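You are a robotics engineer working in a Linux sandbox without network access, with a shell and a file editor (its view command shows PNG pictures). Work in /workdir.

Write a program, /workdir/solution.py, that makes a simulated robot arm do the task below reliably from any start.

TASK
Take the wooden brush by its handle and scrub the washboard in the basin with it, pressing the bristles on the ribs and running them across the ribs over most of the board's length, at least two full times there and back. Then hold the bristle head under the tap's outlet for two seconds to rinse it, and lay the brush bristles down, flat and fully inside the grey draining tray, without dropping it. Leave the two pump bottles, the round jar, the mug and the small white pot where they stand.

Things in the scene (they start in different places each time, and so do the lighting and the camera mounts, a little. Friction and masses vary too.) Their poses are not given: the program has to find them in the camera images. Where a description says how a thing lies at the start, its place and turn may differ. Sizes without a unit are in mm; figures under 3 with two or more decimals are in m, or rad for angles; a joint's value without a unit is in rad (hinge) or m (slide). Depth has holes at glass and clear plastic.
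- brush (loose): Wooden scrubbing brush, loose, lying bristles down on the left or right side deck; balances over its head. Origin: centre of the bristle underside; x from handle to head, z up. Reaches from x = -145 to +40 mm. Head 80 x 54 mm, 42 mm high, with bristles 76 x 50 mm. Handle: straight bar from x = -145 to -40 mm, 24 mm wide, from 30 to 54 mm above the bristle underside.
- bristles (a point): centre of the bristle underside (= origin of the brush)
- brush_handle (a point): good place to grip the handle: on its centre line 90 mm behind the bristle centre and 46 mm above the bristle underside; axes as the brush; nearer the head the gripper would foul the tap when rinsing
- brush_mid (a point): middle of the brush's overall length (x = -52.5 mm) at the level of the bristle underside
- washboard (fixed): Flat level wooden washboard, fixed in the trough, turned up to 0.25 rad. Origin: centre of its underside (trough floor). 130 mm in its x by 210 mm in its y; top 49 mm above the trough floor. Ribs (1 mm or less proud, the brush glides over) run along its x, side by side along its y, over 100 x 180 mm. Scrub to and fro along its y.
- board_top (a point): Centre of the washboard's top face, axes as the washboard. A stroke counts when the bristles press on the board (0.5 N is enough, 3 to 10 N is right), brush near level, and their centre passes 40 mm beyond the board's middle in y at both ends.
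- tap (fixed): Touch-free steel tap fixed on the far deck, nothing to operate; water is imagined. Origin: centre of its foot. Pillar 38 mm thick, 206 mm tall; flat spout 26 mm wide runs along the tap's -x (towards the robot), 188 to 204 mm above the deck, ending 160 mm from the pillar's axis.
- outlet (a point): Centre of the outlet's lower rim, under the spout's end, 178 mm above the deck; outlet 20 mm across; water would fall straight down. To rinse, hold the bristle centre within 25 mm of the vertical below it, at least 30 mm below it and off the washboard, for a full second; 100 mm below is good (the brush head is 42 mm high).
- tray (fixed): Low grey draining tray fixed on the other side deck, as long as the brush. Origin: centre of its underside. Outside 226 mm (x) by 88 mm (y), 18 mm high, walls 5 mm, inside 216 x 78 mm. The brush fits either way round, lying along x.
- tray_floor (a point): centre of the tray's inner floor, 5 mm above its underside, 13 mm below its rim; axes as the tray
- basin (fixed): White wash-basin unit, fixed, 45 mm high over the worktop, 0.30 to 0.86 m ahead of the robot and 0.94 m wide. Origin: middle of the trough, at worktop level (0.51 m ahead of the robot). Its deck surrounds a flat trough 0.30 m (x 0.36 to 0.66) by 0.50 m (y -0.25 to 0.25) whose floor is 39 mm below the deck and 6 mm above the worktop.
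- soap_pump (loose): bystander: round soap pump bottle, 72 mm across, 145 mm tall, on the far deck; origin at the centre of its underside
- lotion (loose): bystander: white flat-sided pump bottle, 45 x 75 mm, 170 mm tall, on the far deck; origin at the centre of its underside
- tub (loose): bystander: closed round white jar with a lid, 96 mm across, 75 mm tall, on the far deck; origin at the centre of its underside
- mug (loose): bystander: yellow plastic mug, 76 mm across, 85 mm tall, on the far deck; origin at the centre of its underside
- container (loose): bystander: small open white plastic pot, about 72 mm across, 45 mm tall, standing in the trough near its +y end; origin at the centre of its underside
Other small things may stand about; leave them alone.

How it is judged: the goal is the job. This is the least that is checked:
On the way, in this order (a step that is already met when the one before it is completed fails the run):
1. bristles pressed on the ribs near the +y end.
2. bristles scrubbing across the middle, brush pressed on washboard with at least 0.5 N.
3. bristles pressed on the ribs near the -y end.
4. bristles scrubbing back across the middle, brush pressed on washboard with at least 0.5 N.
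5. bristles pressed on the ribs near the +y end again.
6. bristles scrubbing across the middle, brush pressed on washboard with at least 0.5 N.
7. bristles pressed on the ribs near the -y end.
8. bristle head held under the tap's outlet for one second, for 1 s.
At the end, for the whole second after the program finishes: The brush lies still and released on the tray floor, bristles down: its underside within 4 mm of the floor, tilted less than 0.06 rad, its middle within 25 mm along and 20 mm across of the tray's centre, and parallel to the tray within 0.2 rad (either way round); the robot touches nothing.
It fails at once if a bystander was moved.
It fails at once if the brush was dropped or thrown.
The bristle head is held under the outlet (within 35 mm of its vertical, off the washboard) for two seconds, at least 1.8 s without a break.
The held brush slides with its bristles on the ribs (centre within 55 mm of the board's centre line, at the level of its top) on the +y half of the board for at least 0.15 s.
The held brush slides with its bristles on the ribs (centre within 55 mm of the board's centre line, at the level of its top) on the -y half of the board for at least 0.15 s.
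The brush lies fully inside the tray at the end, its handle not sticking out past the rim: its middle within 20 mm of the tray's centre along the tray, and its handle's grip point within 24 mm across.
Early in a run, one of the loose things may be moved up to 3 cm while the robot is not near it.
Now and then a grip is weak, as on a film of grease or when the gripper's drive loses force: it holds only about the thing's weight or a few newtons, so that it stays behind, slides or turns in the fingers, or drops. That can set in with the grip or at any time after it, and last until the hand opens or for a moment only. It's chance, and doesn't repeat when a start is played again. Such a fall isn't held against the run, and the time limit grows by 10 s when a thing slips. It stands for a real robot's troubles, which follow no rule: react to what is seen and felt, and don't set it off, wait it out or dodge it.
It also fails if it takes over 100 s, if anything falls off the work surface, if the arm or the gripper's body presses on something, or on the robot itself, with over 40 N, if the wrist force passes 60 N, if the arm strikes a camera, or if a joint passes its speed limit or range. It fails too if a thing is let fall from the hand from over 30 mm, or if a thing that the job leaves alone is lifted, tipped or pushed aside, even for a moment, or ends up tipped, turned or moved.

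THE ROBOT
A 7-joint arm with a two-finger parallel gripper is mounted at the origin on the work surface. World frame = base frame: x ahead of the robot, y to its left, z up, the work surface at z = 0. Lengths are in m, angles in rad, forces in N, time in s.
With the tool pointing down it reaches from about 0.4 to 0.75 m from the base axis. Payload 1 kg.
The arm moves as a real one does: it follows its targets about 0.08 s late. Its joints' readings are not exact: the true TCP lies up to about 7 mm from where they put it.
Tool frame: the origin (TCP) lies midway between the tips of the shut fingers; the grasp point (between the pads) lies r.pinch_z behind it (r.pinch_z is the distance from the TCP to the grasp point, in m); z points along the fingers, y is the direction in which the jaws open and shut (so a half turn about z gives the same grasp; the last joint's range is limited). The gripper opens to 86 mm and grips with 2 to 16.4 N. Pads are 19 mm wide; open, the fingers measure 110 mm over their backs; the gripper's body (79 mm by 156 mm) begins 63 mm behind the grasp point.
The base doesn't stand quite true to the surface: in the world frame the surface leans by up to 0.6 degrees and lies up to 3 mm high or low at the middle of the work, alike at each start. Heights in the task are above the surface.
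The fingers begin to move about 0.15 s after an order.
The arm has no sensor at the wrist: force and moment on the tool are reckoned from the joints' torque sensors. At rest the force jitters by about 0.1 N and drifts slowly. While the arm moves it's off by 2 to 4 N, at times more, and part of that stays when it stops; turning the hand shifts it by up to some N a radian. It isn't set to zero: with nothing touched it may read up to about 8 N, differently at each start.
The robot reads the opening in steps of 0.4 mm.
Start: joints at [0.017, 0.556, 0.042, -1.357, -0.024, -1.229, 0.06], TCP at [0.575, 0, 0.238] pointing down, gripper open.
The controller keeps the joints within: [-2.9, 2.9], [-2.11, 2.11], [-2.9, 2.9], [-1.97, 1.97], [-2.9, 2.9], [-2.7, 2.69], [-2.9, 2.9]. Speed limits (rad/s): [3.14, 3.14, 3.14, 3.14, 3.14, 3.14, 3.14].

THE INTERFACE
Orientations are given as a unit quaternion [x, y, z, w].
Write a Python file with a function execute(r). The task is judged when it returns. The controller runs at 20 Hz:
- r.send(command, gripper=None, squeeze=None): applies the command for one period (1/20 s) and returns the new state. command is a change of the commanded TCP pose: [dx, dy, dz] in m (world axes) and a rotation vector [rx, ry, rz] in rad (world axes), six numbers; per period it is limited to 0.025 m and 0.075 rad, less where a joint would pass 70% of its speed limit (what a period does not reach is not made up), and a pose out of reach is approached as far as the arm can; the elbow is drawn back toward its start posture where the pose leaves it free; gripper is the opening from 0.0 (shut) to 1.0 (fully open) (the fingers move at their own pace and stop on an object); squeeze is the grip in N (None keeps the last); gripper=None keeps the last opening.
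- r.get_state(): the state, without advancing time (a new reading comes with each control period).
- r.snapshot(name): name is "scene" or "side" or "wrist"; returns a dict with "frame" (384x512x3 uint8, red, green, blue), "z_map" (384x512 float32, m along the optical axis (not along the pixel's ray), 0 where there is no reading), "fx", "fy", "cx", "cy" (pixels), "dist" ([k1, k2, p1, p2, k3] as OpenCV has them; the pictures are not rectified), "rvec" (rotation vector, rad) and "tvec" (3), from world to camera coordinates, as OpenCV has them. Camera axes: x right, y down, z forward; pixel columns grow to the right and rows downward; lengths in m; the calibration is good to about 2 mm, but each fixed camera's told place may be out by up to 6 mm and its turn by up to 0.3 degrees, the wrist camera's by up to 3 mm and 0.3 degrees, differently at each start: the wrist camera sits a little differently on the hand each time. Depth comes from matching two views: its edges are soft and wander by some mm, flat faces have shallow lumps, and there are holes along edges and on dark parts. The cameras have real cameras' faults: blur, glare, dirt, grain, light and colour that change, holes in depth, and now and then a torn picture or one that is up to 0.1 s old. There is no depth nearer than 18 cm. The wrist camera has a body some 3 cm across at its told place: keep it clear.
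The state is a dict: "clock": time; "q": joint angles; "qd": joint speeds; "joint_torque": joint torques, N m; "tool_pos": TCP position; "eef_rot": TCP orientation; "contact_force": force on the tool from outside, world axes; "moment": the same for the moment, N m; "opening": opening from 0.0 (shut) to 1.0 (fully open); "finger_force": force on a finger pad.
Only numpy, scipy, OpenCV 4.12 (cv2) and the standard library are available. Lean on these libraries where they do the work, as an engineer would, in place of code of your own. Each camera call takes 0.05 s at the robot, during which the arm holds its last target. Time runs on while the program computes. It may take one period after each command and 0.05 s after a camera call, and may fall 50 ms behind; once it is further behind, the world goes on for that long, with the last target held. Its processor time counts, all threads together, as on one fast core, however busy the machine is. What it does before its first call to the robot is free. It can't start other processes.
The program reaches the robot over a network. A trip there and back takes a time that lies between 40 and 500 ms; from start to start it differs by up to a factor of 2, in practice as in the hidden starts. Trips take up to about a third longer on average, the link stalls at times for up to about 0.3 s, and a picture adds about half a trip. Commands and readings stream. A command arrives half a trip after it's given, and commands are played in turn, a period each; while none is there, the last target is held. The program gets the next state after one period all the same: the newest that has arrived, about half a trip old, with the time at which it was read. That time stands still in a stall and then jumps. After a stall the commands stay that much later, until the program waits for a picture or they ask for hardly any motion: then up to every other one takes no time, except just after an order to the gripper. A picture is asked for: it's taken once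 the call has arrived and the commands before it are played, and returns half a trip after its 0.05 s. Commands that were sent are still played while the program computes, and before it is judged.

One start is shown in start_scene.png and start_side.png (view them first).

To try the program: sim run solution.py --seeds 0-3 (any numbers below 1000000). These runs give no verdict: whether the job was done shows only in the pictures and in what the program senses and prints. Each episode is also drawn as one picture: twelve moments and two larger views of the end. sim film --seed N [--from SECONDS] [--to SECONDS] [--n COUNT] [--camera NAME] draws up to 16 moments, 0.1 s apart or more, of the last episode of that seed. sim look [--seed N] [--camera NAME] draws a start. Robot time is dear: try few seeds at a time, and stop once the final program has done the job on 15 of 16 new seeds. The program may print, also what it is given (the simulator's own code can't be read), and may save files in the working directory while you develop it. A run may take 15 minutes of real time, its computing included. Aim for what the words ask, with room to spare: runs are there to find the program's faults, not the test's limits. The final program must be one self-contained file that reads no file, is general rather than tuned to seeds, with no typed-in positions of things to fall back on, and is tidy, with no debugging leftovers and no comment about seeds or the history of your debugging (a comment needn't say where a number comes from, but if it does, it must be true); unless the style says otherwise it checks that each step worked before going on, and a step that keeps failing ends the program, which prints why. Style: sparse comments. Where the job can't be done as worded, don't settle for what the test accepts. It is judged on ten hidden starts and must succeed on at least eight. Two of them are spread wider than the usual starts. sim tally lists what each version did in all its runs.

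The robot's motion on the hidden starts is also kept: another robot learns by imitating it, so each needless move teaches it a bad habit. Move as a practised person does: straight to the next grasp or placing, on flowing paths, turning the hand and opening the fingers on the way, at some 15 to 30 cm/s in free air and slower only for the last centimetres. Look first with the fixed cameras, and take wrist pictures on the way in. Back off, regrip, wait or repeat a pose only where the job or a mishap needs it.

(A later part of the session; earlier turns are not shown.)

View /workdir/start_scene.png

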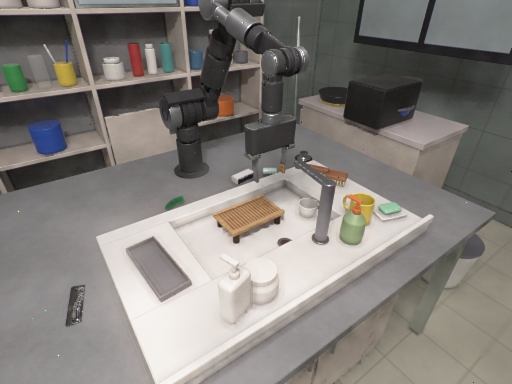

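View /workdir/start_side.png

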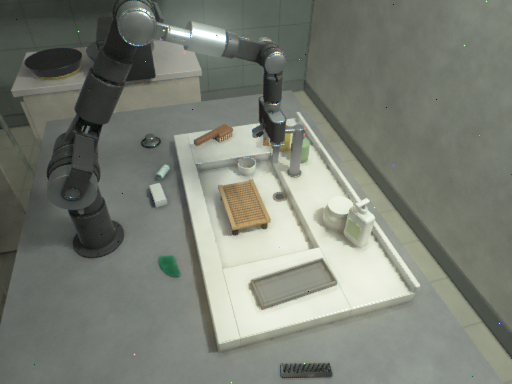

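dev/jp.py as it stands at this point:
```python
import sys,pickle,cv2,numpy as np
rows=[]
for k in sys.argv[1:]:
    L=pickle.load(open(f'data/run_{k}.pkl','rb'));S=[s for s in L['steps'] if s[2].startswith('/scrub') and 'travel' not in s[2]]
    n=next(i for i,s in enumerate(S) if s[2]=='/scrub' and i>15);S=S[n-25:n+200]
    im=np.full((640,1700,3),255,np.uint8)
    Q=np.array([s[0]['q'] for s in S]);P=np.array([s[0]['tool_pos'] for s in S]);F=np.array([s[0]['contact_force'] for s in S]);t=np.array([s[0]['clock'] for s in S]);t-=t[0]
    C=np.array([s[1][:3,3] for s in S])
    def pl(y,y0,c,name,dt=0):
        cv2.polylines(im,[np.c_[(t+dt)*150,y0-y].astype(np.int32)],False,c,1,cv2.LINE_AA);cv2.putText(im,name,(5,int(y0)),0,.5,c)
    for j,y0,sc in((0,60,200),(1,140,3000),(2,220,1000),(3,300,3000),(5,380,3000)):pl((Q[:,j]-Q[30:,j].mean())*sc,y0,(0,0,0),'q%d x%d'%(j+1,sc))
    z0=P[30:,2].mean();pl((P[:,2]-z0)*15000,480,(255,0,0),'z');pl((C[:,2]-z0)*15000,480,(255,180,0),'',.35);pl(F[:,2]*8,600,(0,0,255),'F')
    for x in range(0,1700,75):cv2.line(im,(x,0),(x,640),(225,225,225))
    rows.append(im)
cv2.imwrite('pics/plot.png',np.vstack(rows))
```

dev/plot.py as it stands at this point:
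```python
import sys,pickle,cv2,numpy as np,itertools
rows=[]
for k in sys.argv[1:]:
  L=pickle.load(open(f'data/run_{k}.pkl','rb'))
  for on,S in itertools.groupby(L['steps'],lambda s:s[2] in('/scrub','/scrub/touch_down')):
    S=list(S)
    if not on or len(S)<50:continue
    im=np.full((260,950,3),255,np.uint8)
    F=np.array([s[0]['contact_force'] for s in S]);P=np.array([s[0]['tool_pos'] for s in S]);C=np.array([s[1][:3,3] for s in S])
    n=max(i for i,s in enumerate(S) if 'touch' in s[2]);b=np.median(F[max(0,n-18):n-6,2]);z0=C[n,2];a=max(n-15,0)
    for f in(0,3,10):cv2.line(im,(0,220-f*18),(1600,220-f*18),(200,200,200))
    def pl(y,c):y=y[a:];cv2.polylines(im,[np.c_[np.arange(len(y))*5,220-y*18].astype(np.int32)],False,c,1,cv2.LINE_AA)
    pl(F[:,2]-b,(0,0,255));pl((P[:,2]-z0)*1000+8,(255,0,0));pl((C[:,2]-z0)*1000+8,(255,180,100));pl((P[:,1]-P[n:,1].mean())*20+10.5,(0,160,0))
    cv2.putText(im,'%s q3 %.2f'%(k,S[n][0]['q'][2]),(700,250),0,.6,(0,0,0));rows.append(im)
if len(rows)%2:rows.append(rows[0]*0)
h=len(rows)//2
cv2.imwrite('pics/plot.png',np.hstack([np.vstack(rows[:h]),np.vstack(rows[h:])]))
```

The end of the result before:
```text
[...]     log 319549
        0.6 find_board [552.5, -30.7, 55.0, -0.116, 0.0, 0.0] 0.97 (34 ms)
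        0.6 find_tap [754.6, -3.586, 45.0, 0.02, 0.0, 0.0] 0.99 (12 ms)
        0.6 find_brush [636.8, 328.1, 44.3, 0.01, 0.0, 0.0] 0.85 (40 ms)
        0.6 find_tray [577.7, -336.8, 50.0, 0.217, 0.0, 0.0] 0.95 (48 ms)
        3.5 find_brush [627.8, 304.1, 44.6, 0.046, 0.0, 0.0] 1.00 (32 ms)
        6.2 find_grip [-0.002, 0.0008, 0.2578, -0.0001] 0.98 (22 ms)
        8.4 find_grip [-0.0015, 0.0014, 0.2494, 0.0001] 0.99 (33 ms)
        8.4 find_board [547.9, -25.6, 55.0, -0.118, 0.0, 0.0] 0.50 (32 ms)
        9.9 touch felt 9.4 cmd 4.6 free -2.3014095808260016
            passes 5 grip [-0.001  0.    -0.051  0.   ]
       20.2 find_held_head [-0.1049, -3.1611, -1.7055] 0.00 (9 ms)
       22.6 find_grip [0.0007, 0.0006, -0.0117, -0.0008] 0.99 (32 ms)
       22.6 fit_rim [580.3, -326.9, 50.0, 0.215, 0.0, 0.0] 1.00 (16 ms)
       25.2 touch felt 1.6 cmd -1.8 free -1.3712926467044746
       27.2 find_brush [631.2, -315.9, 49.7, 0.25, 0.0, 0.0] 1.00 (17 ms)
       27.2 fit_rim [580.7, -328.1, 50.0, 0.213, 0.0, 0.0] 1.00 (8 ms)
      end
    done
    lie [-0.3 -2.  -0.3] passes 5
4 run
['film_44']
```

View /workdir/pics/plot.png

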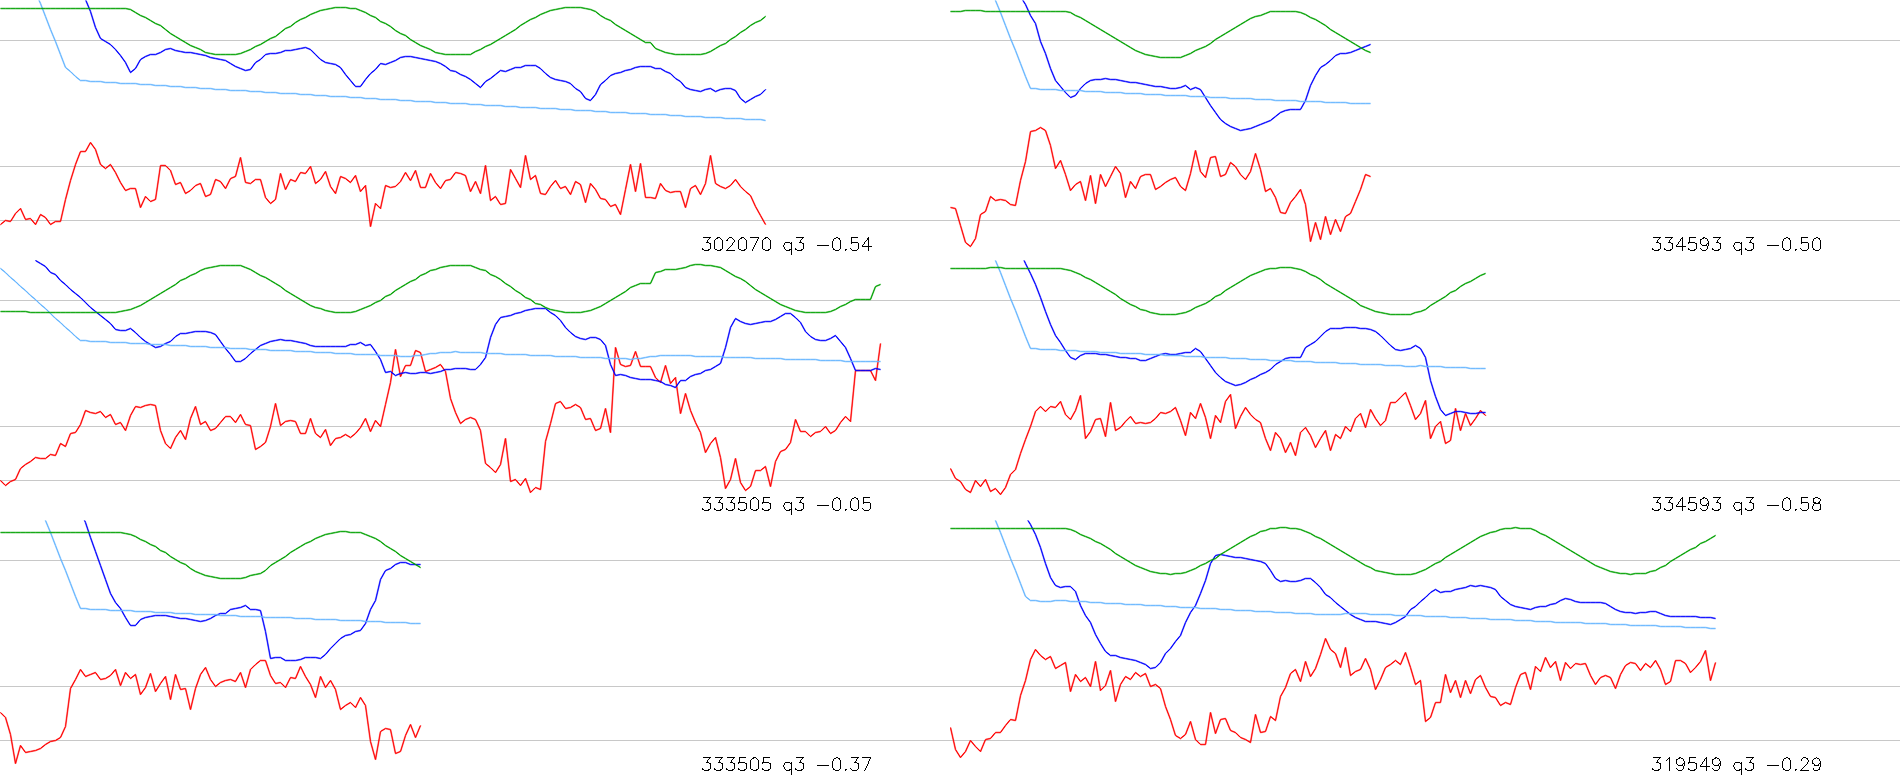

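```bash
cd /workdir; cat > dev/b.py <<'E'
import sys,pickle,numpy as np,itertools,cv2
np.set_printoptions(precision=1,suppress=True,linewidth=250)
for k in open('/tmp/keys').read().split()+['322795','295189']:
  L=pickle.load(open(f'data/run_{k}.pkl','rb'));S=L['steps']
  for i in range(1,len(S)):
    if 'scrub/touch' in S[i][2] and 'touch' not in S[i-1][2]:
        j=i
        while 'touch' in S[j][2]:j+=1
        e=j
        while e<len(S) and S[e][2]=='/scrub':e+=1
        F=np.array([s[0]['contact_force'][2] for s in S]);Z=np.array([s[0]['tool_pos'][2] for s in S])
        print(k,'rest',F[i:i+4].mean().round(1),'travel',np.median(F[i-30:i-4]).round(1),'strokes pct',np.percentile(F[j+8:e],[3,15,50,85]),'after',np.median(F[e+14:e+30]).round(1));print('   F',F[i+4:j+6]);print('   z',(Z[i+4:j+6]-Z[j])*1000)
E
python3 dev/b.py
```

```text
302070 rest -3.5 travel -3.8 strokes pct [-2.6 -2.  -1.4 -0.7] after -4.2
   F [-3.7 -3.8 -3.8 -4.1 -3.  -2.7 -4.6 -2.4 -1.6 -3.4 -3.5 -3.4 -3.2 -3.3 -2.9 -2.5 -3.2 -3.1 -3.5 -2.9 -3.1 -3.5 -3.3 -3.3 -2.1 -1.  -0.1  0.6  0.6  1.1  0.7 -0.1 -0.3]
   z [38.9 38.8 38.8 37.6 36.4 34.1 31.2 29.9 24.4 17.5 12.3  8.7  7.6  7.3  7.4  7.8  7.3  6.7  5.8  5.   4.3  3.4  2.8  2.2  1.5  1.1  0.6  0.  -0.7 -1.4 -2.3 -2.9 -3.1]
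333505 rest -3.7 travel -3.0 strokes pct [-4.1 -2.2 -0.5  2.3] after -3.6
   F [-3.7 -3.7 -3.8 -3.6 -3.1 -2.  -1.9 -2.8 -2.7 -2.5 -2.3 -2.7 -2.7 -2.7 -2.6 -3.3 -3.6 -3.5 -3.  -3.9 -3.6 -3.8 -3.7 -4.2 -3.9 -3.8 -3.7 -3.9 -3.7 -3.6 -3.  -2.8 -2.6 -2.4 -2.5 -2.5 -2.3 -2.3 -1.6 -1.8 -1.1 -1.  -0.6  0.2  0.1  0.   0.1 -0.2]
   z [44.3 44.2 44.2 43.9 42.9 41.1 37.9 33.5 29.5 23.3 18.2 16.2 13.4 13.2 13.3 13.2 12.7 11.9 11.1 10.5  9.8  9.3  8.5  7.8  7.2  6.6  5.5  4.9  4.2  3.4  2.8  2.4  2.2  2.1  1.9  1.7  1.4  1.2  0.9  0.7  0.5  0.2  0.  -0.3 -0.6 -0.8 -1.  -1.3]
333505 rest -3.6 travel -2.0 strokes pct [-4.2 -2.7 -0.6  0.1] after -3.8
   F [-3.6 -3.7 -3.3 -3.1 -3.  -2.9 -2.  -2.3 -3.2 -4.8 -3.9 -4.3 -4.2 -4.1 -4.  -3.8 -3.7 -3.6 -3.4 -2.8 -0.7 -0.2  0.4 -0.   0.1  0.2 -0.2 -0.1]
   z [34.4 34.5 34.6 34.5 34.4 34.1 32.5 29.  24.4 16.6 10.6  7.   4.9  4.4  4.7  4.7  4.1  3.3  2.5  1.9  1.2  0.6  0.  -0.6 -1.5 -2.3 -3.1 -3.8]
334593 rest -3.0 travel -2.5 strokes pct [-2.8 -1.5  0.   0.8] after -0.7
   F [-2.8 -2.6 -2.3 -2.5 -1.1 -1.3 -1.3 -2.2 -3.1 -3.4 -3.  -1.6 -1.5 -0.6 -0.9 -0.8 -0.8 -1.  -1.1  0.3  1.3  3.   3.   3.2  3.   2.2  0.9]
   z [35.2 35.1 34.7 33.9 32.6 29.7 25.8 19.9 13.5  9.3  6.5  5.4  5.4  5.5  5.1  4.2  3.3  2.6  1.8  1.1  0.7  0.  -0.4 -1.4 -2.1 -2.9 -3.6]
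334593 rest -2.7 travel -3.4 strokes pct [-1.2 -0.6  0.4  1.1] after -2.5
   F [-2.4 -2.7 -2.4 -2.2 -1.2 -2.2 -2.  -2.3 -2.8 -3.  -3.4 -3.6 -2.9 -3.2 -2.9 -3.5 -3.4 -3.7 -3.3 -2.6 -2.3 -1.4 -0.7  0.1  0.9  1.2  0.9  1.2  1.2]
   z [36.9 36.9 36.8 35.8 34.1 31.4 25.3 20.5 14.4  9.8  7.5  6.3  6.4  6.6  6.3  5.6  4.6  3.9  3.2  2.5  1.7  1.2  0.6  0.  -0.6 -1.4 -2.1 -2.9 -3.4]
319549 rest -1.0 travel -1.3 strokes pct [-1.9 -0.7  1.5  2.4] after -0.2
   F [-0.8 -0.9 -1.2 -0.8  0.3  0.1 -0.4 -1.7 -1.2 -2.4 -2.9 -2.5 -1.9 -2.3 -2.6 -1.9 -1.8 -1.5 -1.5 -1.1 -0.8 -0.9  0.6  1.4  2.5  3.1  2.8  2.5  2.7  2. ]
   z [35.7 35.7 35.7 35.9 35.4 32.6 28.4 22.5 15.9 11.7  9.6  8.4  8.3  8.1  7.3  6.4  5.5  4.8  4.   3.1  2.3  1.4  0.8  0.5  0.  -0.5 -1.3 -2.2 -2.9 -3.4]
322795 rest -1.8 travel -1.2 strokes pct [-0.5 -0.   1.1  1.8] after -2.4
   F [-2.3 -1.6 -1.2 -1.4 -1.2 -0.2  0.7 -2.1 -2.5 -2.6 -2.1 -2.6 -2.2 -2.3 -2.1 -2.  -2.3 -2.4 -2.2 -2.1 -2.2 -1.9 -2.5 -2.1 -1.1  0.4  1.4  2.4  2.8  2.6  2.6  2.4  2.6]
   z [35.8 35.7 35.4 34.6 33.1 30.  25.7 18.6 12.9  8.8  6.7  6.2  6.5  6.7  6.4  5.9  5.3  4.8  4.2  3.7  3.2  2.7  2.1  1.6  1.   0.7  0.4  0.  -0.5 -1.1 -1.6 -2.2 -2.5]
295189 rest -1.5 travel -1.1 strokes pct [0.1 2.2 3.8 5.1] after 0.3
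   F [-0.9 -0.6 -0.4 -0.3 -0.4  1.1 -0.6 -1.6 -0.5 -0.7 -1.4 -1.  -1.  -0.6 -0.5 -0.3 -0.5 -0.4 -0.7 -1.1 -0.3 -0.3 -0.4 -0.6 -0.8 -1.5 -0.8 -1.4 -1.  -1.3 -1.  -0.7 -0.1  1.4  1.5  1.3  1.7  1.9  1.8  1.8  2.4]
   z [34.9 34.9 34.5 33.9 33.1 30.8 25.9 22.8 19.3 15.8 12.8 11.2 11.1 11.5 11.6 11.4 10.9 10.5  9.7  9.1  8.4  7.9  7.2  6.6  6.1  5.4  4.8  4.1  3.7  3.1  2.4  2.   1.5  1.   0.5  0.  -0.6 -1.2 -2.  -2.5 -3.2]
295189 rest -2.2 travel -1.1 strokes pct [-1.2  0.5  1.7  3.8] after 0.8
   F [-2.2 -2.3 -2.4 -2.  -2.   0.1 -0.6 -2.  -0.7 -1.7 -1.7 -1.7 -0.9 -0.4 -0.8 -1.5 -1.3 -0.7 -1.9 -1.6 -1.5 -1.9 -1.8 -1.  -1.2  0.   1.   1.5  1.5  1.5  1.6  1.7  2.2  2.3]
   z [32.4 32.4 32.3 31.9 30.9 29.3 26.5 21.  17.5 13.4  9.8  7.7  7.7  8.   7.9  7.5  7.7  7.4  6.5  5.6  4.7  4.   3.2  2.6  1.9  1.3  0.9  0.4  0.  -0.9 -1.4 -2.2 -3.  -3.6]
295189 rest -1.0 travel -1.0 strokes pct [-1.5  0.2  4.6  5.8] after -0.0
   F [-0.6 -0.6 -0.5 -0.7 -0.5 -0.2 -1.  -1.8 -1.1 -0.6 -1.1 -0.3 -0.7  0.1 -0.7 -0.7  0.1 -0.7 -1.1 -1.5 -1.4 -1.1 -0.8 -1.2 -1.4 -1.5 -1.1 -0.9 -1.5 -1.   0.2  0.5  1.   1.3  1.4  1.5  1.5  1.7  1.8  4.8  6.4  6.8]
   z [35.6 35.5 35.4 34.8 33.1 30.3 25.9 21.1 17.9 15.5 12.4 11.3 11.3 11.9 11.9 11.4 11.6 11.5 10.8 10.   9.7  9.2  8.4  7.9  7.2  6.6  5.7  5.1  4.4  3.8  3.2  2.8  2.3  1.8  1.2  0.8  0.  -0.6 -1.5 -2.  -2.2 -2.7]
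295189 rest -1.1 travel -1.7 strokes pct [-0.7  0.3  2.2  4.7] after nan
   F [-0.4 -0.1 -0.2  0.1  0.1  0.5  1.4 -1.2 -1.9 -2.  -1.8 -0.9 -0.7 -0.8 -1.1 -0.4 -0.4 -1.  -1.5 -1.5 -2.  -1.9 -2.3 -1.6 -1.5 -1.3 -1.2 -1.  -1.3 -0.   0.7  1.1  1.6  1.6  1.8  1.9  2.6  4.9  5.9]
   z [37.1 37.  36.9 36.3 34.8 32.9 29.2 21.7 17.5 11.5 10.2 10.2 10.6 10.5 10.3 10.5 10.3  9.7  8.9  8.7  7.9  7.4  6.8  6.1  5.5  5.   4.5  3.9  3.2  2.3  1.9  1.3  0.7  0.  -0.6 -1.3 -2.  -2.2 -2.7]
numpy/_core/fromnumeric.py:3860: RuntimeWarning: Mean of empty slice.
  return _methods._mean(a, axis=axis, dtype=dtype,
numpy/_core/_methods.py:144: RuntimeWarning: invalid value encountered in scalar divide
  ret = ret.dtype.type(ret / rcount)
```

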